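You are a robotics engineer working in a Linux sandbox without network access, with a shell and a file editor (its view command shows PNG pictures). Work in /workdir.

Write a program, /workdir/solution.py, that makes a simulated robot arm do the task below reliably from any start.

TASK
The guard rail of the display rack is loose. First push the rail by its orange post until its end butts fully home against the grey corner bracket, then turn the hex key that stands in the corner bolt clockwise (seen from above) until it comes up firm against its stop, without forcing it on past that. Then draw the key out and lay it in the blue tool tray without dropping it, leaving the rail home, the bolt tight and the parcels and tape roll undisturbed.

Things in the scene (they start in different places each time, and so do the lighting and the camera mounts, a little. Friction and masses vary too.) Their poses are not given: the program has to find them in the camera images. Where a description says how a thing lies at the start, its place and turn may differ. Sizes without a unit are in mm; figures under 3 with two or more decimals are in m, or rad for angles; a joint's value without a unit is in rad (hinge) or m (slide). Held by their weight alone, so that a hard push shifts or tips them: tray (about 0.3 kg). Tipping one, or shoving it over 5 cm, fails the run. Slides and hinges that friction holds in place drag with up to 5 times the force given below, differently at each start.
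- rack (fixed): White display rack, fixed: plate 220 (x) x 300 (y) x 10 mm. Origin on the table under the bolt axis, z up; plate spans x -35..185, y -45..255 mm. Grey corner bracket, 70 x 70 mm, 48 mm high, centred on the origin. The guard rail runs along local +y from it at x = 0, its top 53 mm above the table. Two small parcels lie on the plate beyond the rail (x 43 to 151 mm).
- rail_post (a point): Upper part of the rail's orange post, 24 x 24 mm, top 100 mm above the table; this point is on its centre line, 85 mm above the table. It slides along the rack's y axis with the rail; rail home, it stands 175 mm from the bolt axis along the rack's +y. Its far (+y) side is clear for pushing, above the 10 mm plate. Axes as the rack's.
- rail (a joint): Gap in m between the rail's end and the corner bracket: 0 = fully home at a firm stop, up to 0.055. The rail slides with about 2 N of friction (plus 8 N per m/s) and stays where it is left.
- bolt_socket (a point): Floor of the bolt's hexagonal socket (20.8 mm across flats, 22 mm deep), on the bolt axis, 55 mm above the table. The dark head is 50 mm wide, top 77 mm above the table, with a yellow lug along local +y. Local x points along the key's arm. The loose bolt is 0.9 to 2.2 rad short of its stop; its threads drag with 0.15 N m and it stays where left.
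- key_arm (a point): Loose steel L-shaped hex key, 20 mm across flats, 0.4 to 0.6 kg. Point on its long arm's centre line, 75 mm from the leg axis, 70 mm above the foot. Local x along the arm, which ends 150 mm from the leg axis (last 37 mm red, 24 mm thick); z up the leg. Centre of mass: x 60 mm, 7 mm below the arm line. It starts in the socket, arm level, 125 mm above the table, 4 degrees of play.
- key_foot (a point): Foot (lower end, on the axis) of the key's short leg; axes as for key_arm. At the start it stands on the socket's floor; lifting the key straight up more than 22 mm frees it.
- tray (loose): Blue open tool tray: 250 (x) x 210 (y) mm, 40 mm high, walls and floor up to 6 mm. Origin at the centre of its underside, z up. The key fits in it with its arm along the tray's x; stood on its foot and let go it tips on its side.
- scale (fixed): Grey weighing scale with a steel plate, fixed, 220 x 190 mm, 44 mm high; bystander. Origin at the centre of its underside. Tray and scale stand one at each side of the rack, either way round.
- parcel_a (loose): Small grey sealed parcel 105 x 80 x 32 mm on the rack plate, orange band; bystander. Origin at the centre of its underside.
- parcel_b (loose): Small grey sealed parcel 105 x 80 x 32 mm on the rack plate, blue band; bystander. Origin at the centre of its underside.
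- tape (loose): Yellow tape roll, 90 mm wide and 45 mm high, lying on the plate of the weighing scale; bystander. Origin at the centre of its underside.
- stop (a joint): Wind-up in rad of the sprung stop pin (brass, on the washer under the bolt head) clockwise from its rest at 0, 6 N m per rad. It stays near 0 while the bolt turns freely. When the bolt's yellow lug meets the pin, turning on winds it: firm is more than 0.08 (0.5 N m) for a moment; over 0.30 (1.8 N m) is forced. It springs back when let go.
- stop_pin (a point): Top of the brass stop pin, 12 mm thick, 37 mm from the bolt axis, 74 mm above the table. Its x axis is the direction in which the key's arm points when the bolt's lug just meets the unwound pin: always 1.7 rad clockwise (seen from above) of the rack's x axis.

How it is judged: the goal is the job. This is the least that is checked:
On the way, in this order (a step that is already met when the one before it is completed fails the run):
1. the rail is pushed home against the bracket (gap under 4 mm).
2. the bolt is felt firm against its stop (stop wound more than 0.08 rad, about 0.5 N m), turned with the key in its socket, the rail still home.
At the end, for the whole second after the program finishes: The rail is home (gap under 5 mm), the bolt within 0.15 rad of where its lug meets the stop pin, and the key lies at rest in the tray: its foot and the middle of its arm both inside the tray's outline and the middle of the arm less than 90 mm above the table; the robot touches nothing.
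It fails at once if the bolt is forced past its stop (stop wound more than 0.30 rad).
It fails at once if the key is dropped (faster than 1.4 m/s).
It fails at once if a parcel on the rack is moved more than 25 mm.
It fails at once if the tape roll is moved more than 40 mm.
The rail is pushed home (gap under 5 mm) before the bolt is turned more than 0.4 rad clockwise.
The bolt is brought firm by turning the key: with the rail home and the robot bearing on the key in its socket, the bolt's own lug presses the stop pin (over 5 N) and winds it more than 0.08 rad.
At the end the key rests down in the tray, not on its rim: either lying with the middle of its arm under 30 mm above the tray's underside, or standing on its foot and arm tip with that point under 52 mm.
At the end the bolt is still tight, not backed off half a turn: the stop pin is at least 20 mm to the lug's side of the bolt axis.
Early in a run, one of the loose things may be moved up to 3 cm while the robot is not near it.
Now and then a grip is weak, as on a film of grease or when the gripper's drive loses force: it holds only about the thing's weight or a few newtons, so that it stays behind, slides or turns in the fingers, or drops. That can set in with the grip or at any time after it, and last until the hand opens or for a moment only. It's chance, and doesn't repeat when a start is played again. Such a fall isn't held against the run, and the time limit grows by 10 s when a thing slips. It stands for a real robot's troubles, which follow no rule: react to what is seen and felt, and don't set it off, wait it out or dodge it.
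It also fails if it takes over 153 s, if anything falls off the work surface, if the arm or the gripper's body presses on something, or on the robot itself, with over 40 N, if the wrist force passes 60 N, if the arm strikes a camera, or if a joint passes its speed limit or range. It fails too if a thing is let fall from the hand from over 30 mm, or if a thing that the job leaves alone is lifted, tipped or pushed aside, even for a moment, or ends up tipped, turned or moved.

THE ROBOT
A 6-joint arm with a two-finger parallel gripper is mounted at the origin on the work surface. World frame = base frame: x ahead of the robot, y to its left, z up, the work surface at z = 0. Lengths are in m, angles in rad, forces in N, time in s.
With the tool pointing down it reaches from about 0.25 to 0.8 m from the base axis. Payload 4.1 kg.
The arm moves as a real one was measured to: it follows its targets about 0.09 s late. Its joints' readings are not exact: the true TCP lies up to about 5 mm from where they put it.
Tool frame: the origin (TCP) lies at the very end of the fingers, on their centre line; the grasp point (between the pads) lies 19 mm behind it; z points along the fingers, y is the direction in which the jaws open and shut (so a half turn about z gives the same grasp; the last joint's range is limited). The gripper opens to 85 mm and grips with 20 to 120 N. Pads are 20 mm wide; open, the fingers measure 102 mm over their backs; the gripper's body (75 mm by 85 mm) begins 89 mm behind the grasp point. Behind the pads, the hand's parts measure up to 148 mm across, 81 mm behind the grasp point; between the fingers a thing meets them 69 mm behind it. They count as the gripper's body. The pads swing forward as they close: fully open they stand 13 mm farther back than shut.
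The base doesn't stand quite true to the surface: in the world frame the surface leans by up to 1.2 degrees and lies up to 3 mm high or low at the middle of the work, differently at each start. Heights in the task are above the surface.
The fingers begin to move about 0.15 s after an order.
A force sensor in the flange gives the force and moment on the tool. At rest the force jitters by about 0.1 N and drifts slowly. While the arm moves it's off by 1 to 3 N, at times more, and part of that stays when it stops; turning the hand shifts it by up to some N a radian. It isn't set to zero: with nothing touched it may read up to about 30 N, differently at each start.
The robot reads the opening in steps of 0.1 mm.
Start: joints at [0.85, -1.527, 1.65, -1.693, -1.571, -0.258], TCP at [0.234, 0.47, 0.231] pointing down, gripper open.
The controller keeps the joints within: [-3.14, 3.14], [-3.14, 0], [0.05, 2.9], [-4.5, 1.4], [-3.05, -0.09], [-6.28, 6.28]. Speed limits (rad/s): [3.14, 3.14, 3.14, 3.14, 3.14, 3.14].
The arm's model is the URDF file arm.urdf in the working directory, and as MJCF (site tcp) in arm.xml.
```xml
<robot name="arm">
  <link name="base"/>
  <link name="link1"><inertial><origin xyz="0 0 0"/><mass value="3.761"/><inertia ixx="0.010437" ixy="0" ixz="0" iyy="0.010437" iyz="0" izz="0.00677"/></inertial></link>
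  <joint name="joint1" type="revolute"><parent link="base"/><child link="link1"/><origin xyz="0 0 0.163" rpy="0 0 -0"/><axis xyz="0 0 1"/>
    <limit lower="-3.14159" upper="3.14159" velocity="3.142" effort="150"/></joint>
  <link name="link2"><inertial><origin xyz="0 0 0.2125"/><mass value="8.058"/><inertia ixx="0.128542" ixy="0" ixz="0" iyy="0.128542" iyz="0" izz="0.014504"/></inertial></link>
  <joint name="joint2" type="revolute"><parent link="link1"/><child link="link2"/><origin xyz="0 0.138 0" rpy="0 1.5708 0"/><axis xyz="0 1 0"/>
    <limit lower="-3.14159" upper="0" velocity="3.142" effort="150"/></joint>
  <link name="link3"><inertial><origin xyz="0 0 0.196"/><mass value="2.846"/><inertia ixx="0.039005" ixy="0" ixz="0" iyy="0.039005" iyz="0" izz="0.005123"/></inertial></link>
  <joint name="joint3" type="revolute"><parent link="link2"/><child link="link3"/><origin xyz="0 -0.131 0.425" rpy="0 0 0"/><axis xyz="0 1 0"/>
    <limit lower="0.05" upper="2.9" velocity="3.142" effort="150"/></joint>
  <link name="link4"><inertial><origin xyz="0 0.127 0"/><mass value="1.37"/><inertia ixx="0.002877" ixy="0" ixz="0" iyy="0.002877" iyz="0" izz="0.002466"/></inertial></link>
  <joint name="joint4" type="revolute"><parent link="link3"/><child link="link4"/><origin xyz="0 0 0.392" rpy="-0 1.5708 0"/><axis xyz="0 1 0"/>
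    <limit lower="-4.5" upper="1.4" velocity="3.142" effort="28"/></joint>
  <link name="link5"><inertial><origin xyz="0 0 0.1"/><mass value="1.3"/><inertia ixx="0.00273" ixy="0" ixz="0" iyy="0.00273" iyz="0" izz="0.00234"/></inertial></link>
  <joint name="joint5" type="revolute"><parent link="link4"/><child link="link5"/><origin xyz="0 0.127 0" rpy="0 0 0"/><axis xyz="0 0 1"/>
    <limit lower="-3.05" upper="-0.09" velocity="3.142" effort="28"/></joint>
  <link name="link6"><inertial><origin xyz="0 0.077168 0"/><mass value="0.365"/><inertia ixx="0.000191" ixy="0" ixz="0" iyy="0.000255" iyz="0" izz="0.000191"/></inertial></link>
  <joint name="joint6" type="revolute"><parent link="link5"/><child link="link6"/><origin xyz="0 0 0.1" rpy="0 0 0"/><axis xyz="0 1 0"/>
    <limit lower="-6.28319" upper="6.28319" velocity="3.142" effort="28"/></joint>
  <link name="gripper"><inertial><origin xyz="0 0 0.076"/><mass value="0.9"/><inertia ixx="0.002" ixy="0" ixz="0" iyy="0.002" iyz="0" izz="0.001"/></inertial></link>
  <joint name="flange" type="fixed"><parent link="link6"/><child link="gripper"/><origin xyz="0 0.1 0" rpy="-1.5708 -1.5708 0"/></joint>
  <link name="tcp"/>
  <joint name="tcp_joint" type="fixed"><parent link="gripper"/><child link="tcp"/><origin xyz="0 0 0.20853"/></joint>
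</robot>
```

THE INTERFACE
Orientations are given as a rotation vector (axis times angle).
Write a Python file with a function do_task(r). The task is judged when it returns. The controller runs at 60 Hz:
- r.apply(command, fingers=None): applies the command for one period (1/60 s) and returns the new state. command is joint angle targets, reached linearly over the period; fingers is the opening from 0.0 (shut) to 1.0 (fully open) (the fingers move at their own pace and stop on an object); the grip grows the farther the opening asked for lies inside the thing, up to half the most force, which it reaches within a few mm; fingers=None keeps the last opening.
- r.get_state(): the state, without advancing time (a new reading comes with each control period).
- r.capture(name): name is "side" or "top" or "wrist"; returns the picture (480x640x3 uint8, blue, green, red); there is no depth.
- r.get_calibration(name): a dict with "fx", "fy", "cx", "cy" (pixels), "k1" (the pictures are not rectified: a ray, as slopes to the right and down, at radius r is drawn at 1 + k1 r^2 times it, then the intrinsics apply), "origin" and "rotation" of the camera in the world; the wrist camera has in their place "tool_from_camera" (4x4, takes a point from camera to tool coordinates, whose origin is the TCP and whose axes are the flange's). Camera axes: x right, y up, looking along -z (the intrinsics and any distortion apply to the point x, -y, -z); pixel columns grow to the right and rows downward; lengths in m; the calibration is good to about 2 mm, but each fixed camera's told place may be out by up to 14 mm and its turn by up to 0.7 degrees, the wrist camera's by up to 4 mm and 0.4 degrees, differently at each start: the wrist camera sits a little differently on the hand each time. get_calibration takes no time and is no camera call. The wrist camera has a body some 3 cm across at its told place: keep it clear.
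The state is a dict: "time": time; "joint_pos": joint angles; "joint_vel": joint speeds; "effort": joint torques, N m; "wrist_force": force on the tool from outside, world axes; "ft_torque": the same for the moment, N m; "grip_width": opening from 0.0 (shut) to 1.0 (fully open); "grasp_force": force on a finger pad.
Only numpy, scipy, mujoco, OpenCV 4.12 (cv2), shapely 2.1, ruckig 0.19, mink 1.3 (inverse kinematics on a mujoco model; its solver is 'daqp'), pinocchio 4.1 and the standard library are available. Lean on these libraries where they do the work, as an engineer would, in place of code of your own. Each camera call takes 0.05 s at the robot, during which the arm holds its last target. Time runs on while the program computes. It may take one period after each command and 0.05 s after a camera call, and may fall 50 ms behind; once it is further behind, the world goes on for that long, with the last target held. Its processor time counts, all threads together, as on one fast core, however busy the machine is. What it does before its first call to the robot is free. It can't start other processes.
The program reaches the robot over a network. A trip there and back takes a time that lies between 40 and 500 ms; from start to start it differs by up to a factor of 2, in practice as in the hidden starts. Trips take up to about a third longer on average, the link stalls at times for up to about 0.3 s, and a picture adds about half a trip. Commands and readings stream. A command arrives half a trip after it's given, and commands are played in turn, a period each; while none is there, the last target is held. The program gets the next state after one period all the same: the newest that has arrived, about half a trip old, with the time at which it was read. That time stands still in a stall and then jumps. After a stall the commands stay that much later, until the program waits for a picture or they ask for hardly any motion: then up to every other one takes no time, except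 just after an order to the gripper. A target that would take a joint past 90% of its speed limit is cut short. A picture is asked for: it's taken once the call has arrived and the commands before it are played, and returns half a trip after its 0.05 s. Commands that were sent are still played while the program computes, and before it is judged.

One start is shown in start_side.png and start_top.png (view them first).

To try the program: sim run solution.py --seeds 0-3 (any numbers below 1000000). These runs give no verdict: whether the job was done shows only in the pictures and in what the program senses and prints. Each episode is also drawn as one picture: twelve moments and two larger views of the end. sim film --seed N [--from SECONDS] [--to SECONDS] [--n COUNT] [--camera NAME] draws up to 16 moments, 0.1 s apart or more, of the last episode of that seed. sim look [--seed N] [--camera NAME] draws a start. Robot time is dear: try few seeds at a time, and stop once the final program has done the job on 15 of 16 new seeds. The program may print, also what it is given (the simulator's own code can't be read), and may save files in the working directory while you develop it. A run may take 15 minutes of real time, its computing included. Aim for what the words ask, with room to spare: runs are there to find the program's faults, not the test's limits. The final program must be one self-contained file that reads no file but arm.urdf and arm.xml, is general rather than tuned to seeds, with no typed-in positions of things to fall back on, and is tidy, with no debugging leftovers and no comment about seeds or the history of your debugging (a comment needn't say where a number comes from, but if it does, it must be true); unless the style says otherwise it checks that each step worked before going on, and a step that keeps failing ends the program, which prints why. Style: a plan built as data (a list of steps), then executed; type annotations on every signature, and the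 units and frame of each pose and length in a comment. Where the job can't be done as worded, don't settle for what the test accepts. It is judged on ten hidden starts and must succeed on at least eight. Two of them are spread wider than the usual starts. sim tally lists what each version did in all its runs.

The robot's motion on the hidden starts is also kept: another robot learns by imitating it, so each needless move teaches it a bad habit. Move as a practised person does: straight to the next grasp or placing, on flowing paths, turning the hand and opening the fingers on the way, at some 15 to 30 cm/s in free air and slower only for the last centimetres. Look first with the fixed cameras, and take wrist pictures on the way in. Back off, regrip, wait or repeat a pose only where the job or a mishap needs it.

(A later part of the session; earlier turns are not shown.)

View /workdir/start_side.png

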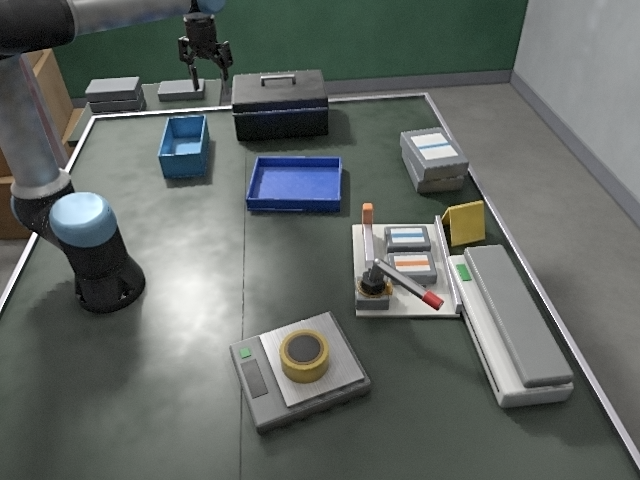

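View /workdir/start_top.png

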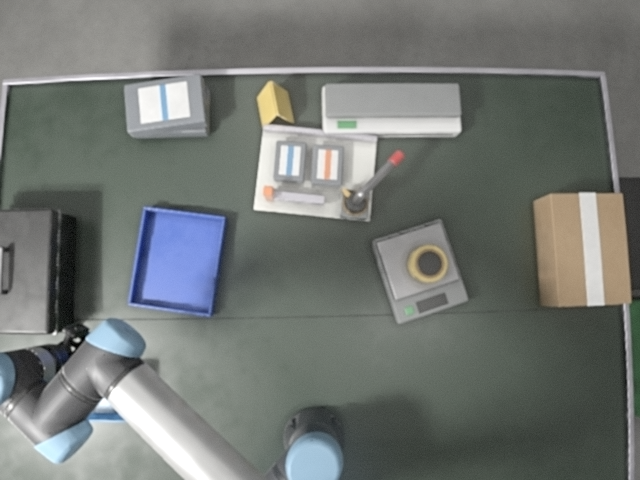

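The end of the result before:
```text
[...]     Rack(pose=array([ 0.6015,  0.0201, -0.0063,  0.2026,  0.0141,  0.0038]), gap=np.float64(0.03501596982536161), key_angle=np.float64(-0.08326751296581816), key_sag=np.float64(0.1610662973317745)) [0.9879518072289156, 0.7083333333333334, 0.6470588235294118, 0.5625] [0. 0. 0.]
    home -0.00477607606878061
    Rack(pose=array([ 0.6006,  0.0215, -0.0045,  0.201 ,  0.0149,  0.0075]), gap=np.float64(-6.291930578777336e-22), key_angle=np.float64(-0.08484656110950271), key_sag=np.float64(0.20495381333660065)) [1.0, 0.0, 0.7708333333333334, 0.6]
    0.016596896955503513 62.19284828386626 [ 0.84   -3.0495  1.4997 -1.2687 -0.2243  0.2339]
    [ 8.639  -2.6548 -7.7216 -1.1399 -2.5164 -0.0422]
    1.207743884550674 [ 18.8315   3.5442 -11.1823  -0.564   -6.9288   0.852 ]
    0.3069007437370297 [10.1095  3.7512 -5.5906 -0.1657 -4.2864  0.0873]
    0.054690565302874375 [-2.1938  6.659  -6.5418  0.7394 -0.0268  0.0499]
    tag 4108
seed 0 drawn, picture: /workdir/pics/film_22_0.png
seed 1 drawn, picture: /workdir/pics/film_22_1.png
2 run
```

```bash
cd /workdir; python -c "import matplotlib" ; cat > plot.py <<'E'
exec(open('dev.py').read())
def load(tag):
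    d=pickle.load(open(f'data/r{tag}.pkl','rb'));L=d['log']
    A={k:np.array([s[k] for s in L]) for k in L[0]}
    A['P']=np.array([pose_of(fk(q)@FINGERS_DOWN,-1.5) for q in A['joint_pos']]);A['C']=np.array([pose_of(fk(q)@FINGERS_DOWN,-1.5) for q in A['cmd']]);A['shots']=d['shots'];return A
def plot(t,panels,fn='pics/z.png',W=1700,H=230):
    out=[];cols=[(0,0,220),(0,150,0),(220,0,0),(0,0,0),(200,0,200),(0,160,200)]
    for name,Y in panels:
        Y=np.asarray(Y).reshape(len(t),-1);im=np.full((H,W,3),255,np.uint8);lo,hi=Y.min(),Y.max()+1e-9
        X=lambda x:(60+(x-t[0])/(t[-1]-t[0])*(W-70));Yy=lambda y:H-15-(y-lo)/(hi-lo)*(H-25)
        st=10**np.floor(np.log10((hi-lo)/2.5));st*=2 if (hi-lo)/st>10 else 1
        for y in np.arange(np.ceil(lo/st)*st,hi,st):cv2.line(im,(60,int(Yy(y))),(W,int(Yy(y))),(225,)*3);cv2.putText(im,'%.3g'%round(y,6),(2,int(Yy(y))+4),0,.4,(0,0,0))
        for x in np.arange(np.ceil(t[0]),t[-1],1):cv2.line(im,(int(X(x)),0),(int(X(x)),H),(225,)*3);cv2.putText(im,'%d'%x,(int(X(x)),H-2),0,.4,(0,0,0))
        for j in range(Y.shape[1]):cv2.polylines(im,[np.c_[X(t),Yy(Y[:,j])].astype(np.int32)],False,cols[j],1,cv2.LINE_AA)
        cv2.putText(im,name,(70,15),0,.5,(0,0,0));out.append(im)
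    cv2.imwrite(fn,np.vstack(out))
def std(tag,t0=0,t1=999,fn='pics/z.png'):
    A=load(tag);m=(A['time']>t0)&(A['time']<t1);F=A['wrist_force']-A['wrist_force'][0];M=A['ft_torque']-A['ft_torque'][0]
    R=np.array([frame(*p)[:3,:3] for p in A['P']]);Mt=M+np.cross(R[:,:,2]*.2085,F)
    Fh=np.einsum('nij,ni->nj',R,F);Mh=np.einsum('nij,ni->nj',R,Mt)
    v=np.linalg.norm(np.gradient(A['C'][:,:3],axis=0),axis=1)*60
    plot(A['time'][m],[('F hand',Fh[m]),('M at tcp, hand',Mh[m]),('xyz',A['P'][m,:3]),('ypr',A['P'][m,3:]),('width mm, grasp force',np.c_[A['grip_width']*85,A['grasp_force']][m]),('speed',v[m])],fn)
if __name__=='__main__' and len(sys.argv)>1: std(sys.argv[1],*map(float,sys.argv[2:]))
E
python plot.py 0568; cp pics/z.png pics/z2.png; python plot.py 4108
```

View /workdir/pics/z2.png

View /workdir/pics/z.png

View /workdir/pics/film_22_1.png

```text
Traceback (most recent call last):
  File "<string>", line 1, in <module>
    import matplotlib
ModuleNotFoundError: No module named 'matplotlib'
```

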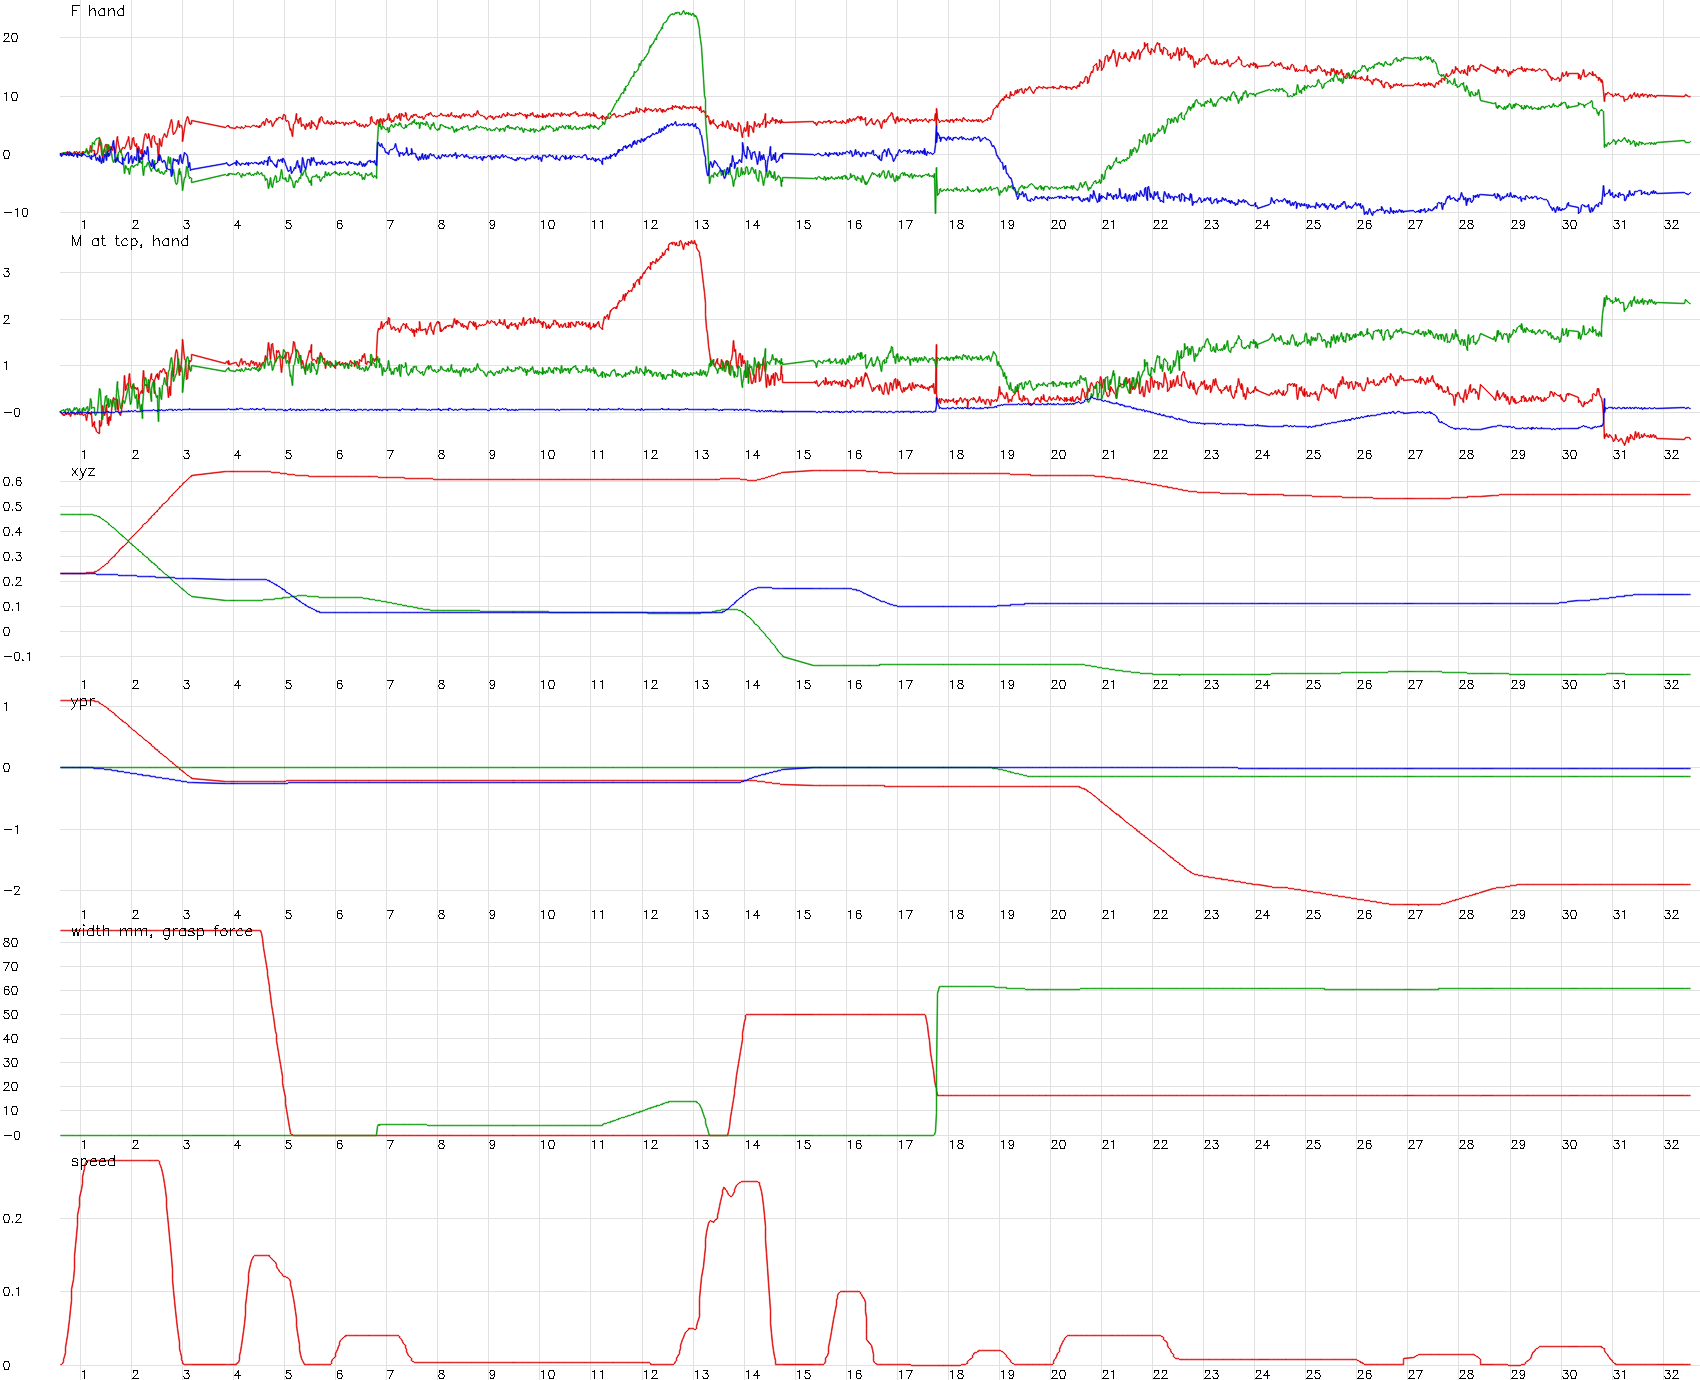

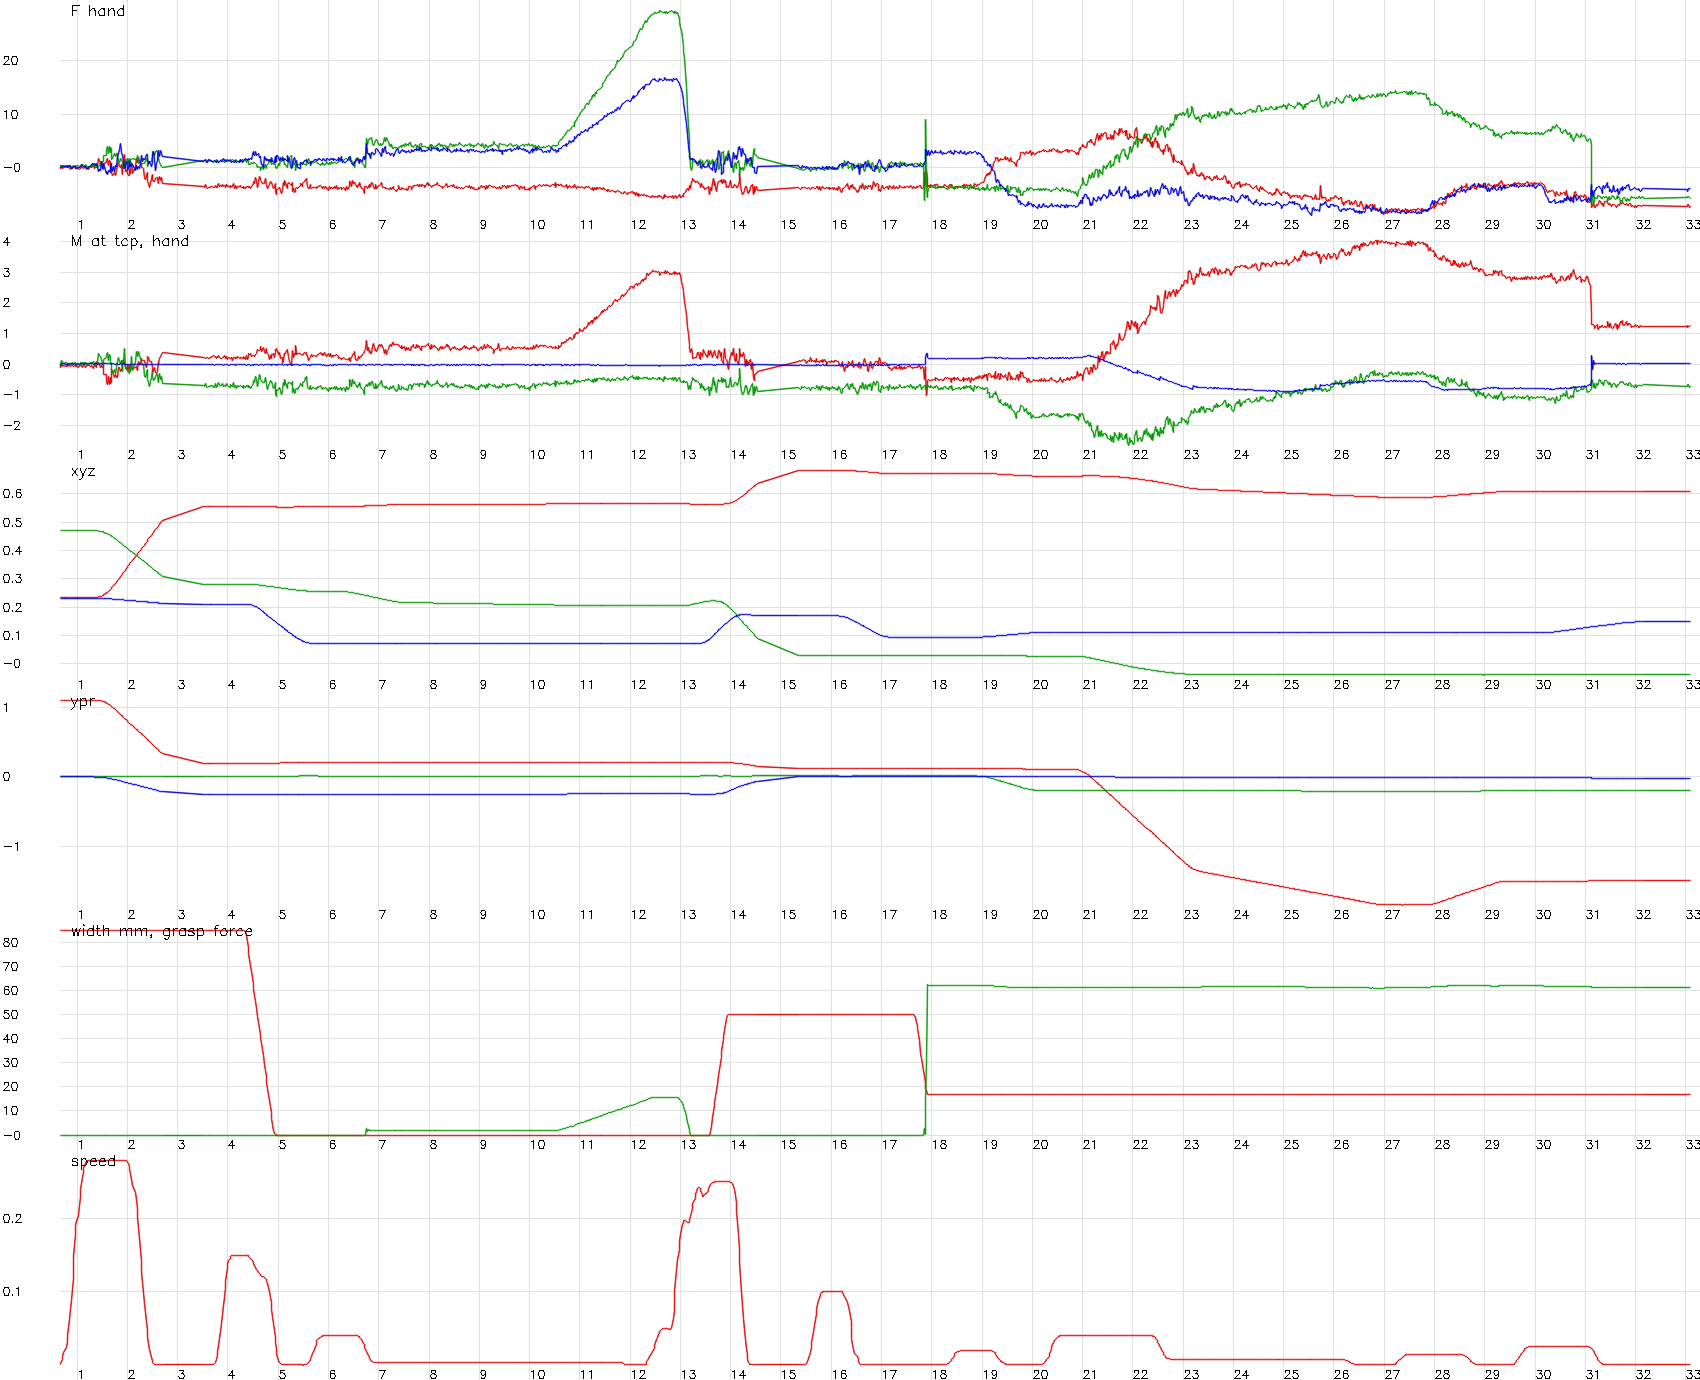

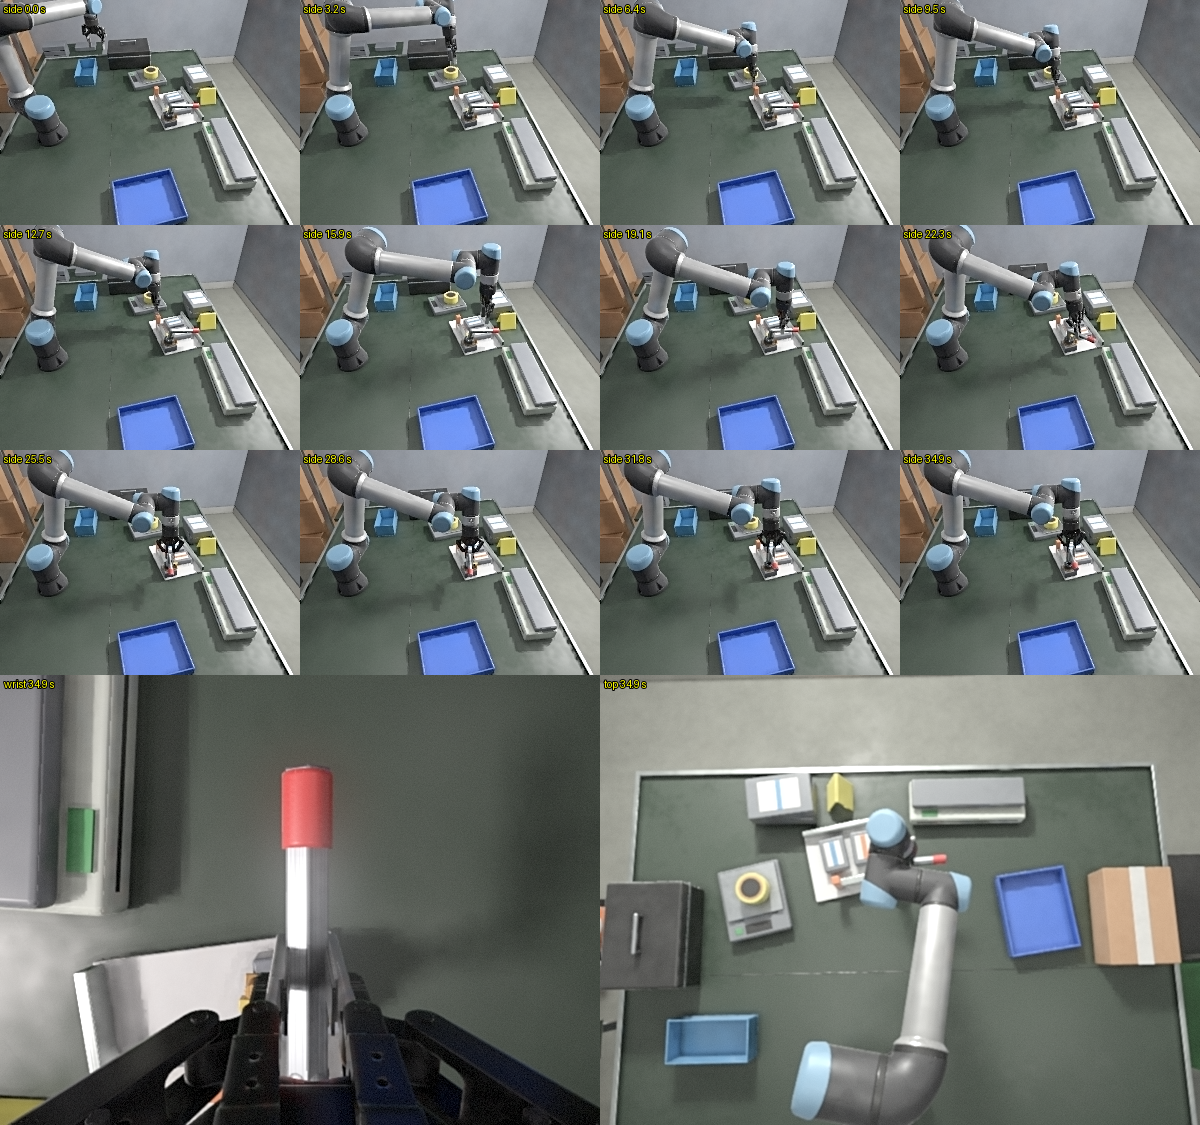

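```bash
cd /workdir; sed -i 's/\*\.2085/*.3085/' plot.py; cat > t.py <<'E'
exec(open('plot.py').read().replace("__main__","x"))
pan=[]
for tag,rp in(('0568',[0.5681,-0.1102,-0.0016,-0.2063]),('4108',[0.6006,0.0215,-0.0045,0.201])):
    A=load(tag);t=A['time'];F=A['wrist_force'];M=A['ft_torque']
    a=(t>9)&(t<10);b=(t>12.5)&(t<12.8);dF=F[b].mean(0)-F[a].mean(0);dM=M[b].mean(0)-M[a].mean(0);R=frame(*A['P'][b][0])[:3,:3];print(R.T@dF,R.T@dM)
    z=(t>17.1)&(t<17.5);F=F-F[z].mean(0);M=M-M[z].mean(0)
    S=np.array([moved(frame(*p),[0,0,.3085]) for p in A['P']])-rp[:3];tau=M[:,2]+np.cross(S,F)[:,2]
    ang=A['P'][:,3]-rp[3];T=np.linspace(0,33,2000);I=lambda y:np.interp(T,t,y)
    pan+=[('raw M',np.c_[I(M[:,0]),I(M[:,1]),I(M[:,2])]),('tau,Mz',np.c_[I(tau),I(M[:,2])].clip(-.6,2)),('ang',I(ang).clip(-2.1,-1.4))]
    for x in np.arange(-1.5,-2.06,-.05): m=(abs(ang-x)<.01)&(t<27.5);print(round(x,2),tau[m].mean().round(2),end='; ')
    print()
plot(T,pan)
E
python t.py; sim film --seed 0 --from 17 --to 32 --n 12 --camera wrist
```

View /workdir/pics/z.png

```text
[ 1.3438 19.7373  5.7029] [ 5.8237 -0.3522  0.0024]
-1.5 0.13; -1.55 0.14; -1.6 0.14; -1.65 0.13; -1.7 0.14; -1.75 0.14; -1.8 0.14; -1.85 0.24; -1.9 0.37; -1.95 0.52; -2.0 0.64; -2.05 nan; 
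[-1.8316 24.8005 13.2095] [ 7.6435  0.6149 -0.0197]
-1.5 0.26; -1.55 0.25; -1.6 0.27; -1.65 0.28; -1.7 0.28; -1.75 0.29; -1.8 0.3; -1.85 0.43; -1.9 0.57; -1.95 0.7; -2.0 0.81; -2.05 0.86; 
picture: /workdir/pics/part_0_0.png
/workdir/t.py:10: RuntimeWarning: Mean of empty slice.
  for x in np.arange(-1.5,-2.06,-.05): m=(abs(ang-x)<.01)&(t<27.5);print(round(x,2),tau[m].mean().round(2),end='; ')
numpy/_core/_methods.py:144: RuntimeWarning: invalid value encountered in scalar divide
  ret = ret.dtype.type(ret / rcount)
```

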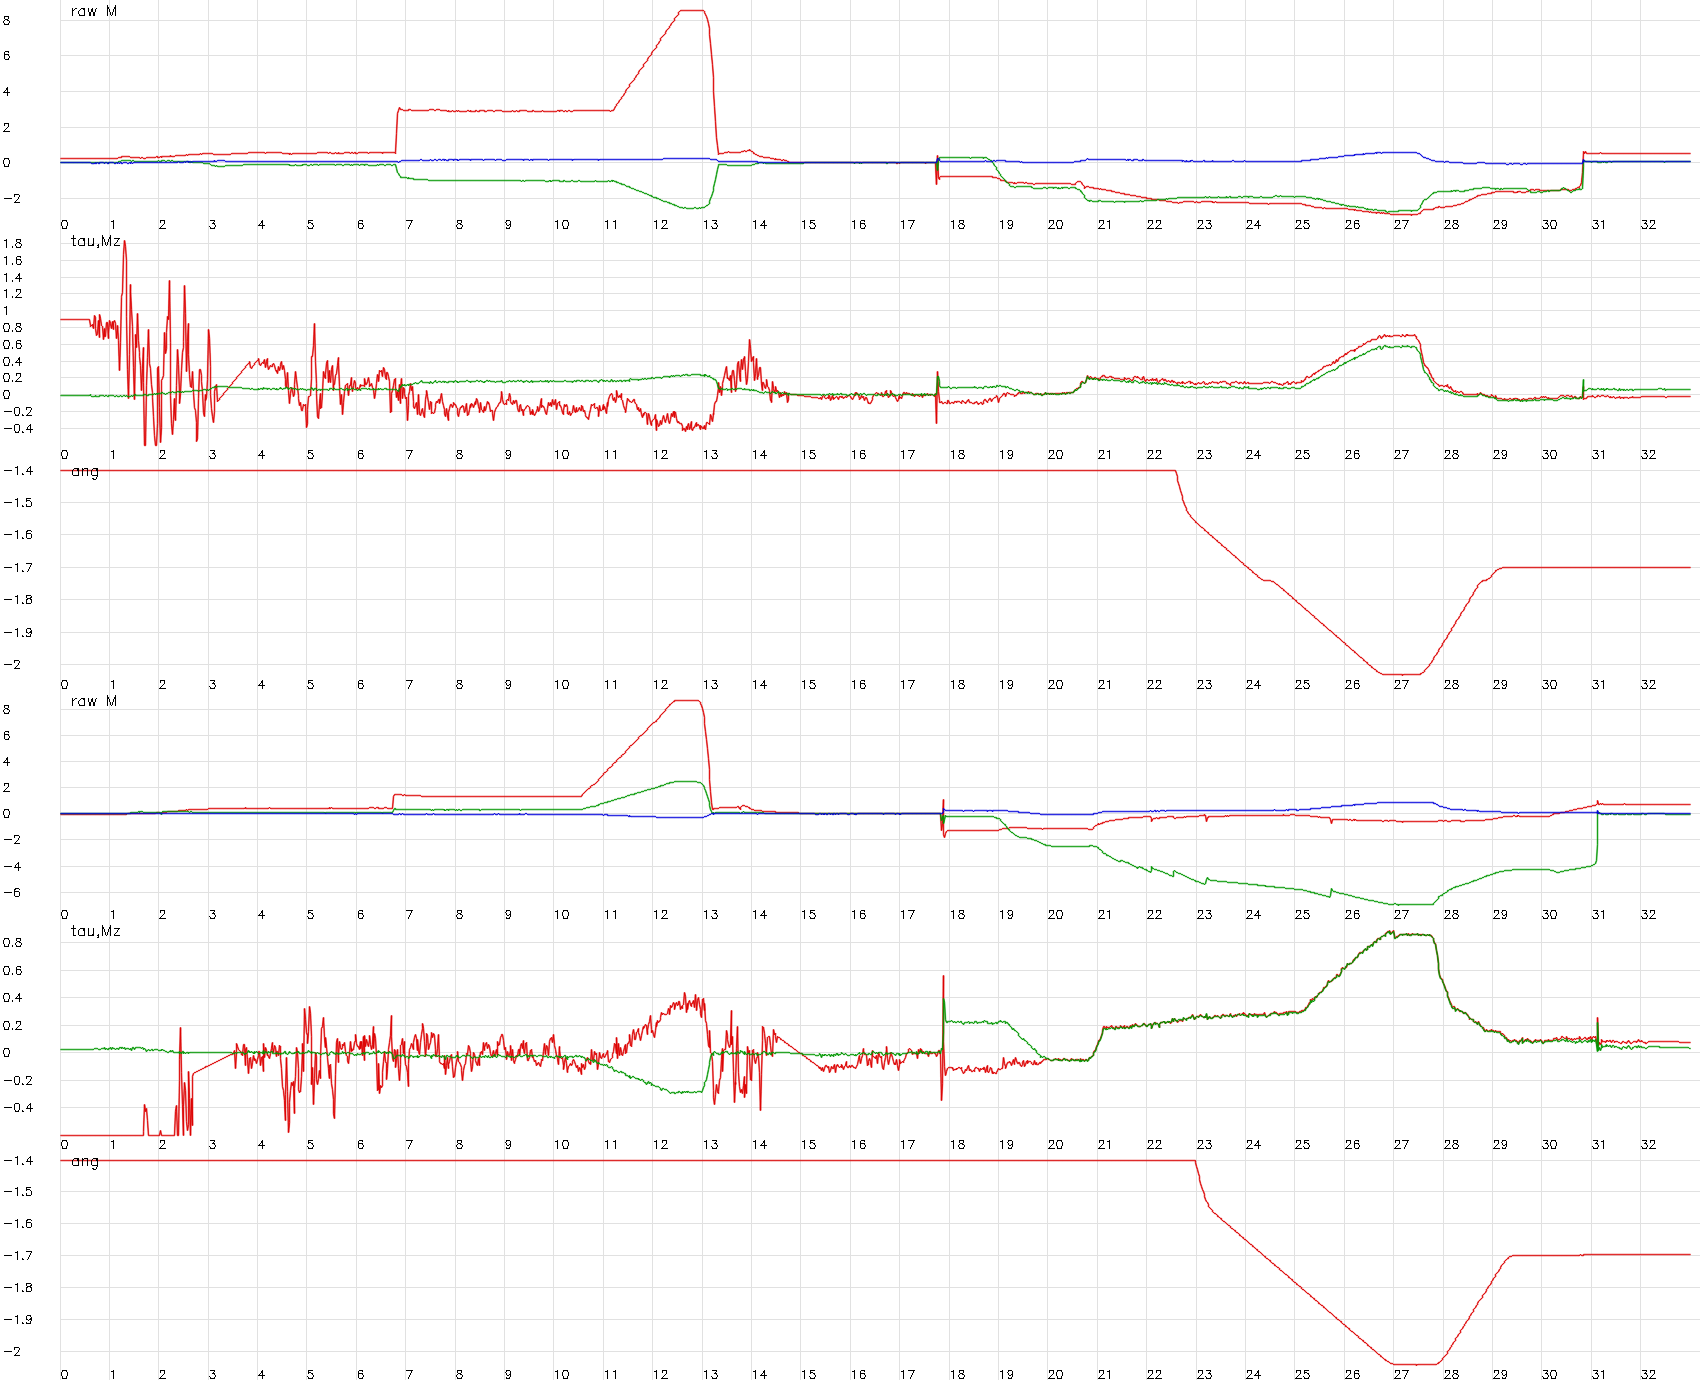

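```bash
cd /workdir; cat > t.py <<'E'
exec(open('dev.py').read())
d=pickle.load(open(f'data/s13.pkl','rb'));c=d['cwrist'];o=[]
for im in (d['wrist'],pickle.load(open('data/r4108.pkl','rb'))['shots'][1][1],pickle.load(open('data/r0568.pkl','rb'))['shots'][1][1]):
    view = View(im, c, c["tool_from_camera"])
    pads = [Part(pad_corners(side, FULL_OPENING), lambda shift: frame(*-shift), "light",
                 lambda points: points[:, 2] > -PAD_SETBACK - 0.8 * PAD_LENGTH, either_way=True) for side in (1, -1)]
    for z in (-.002,.002):
        s,m=fit_outlines(view, pads, np.array([0,0,z]), np.full(3, 0.003), 16);print(s,m)
    o.append(draw(im,view,pads,s,3)[800:1250,300:1700])
cv2.imwrite('pics/z.png',np.vstack(o))
sh=pickle.load(open('data/r4108.pkl','rb'))['shots'];sh2=pickle.load(open('data/r0568.pkl','rb'))['shots']
cv2.imwrite('pics/z2.png',np.vstack([np.hstack([s[1] for s in x[1:]]) for x in (sh,sh2)]))
E
python t.py
```

View /workdir/pics/z.png

View /workdir/pics/z2.png

```text
[ 0.0012 -0.0021  0.0016] [0.6285714285714286, 0.5142857142857142]
[ 0.0011 -0.0021  0.0018] [0.6285714285714286, 0.5428571428571428]
[ 0.0027  0.0027 -0.    ] [0.6857142857142857, 0.4117647058823529]
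[0.0027 0.0028 0.0004] [0.6571428571428571, 0.4411764705882353]
[ 0.0031 -0.0009  0.0011] [0.8285714285714286, 0.47058823529411764]
[ 0.0026 -0.0011  0.0025] [0.8055555555555556, 0.5]
```

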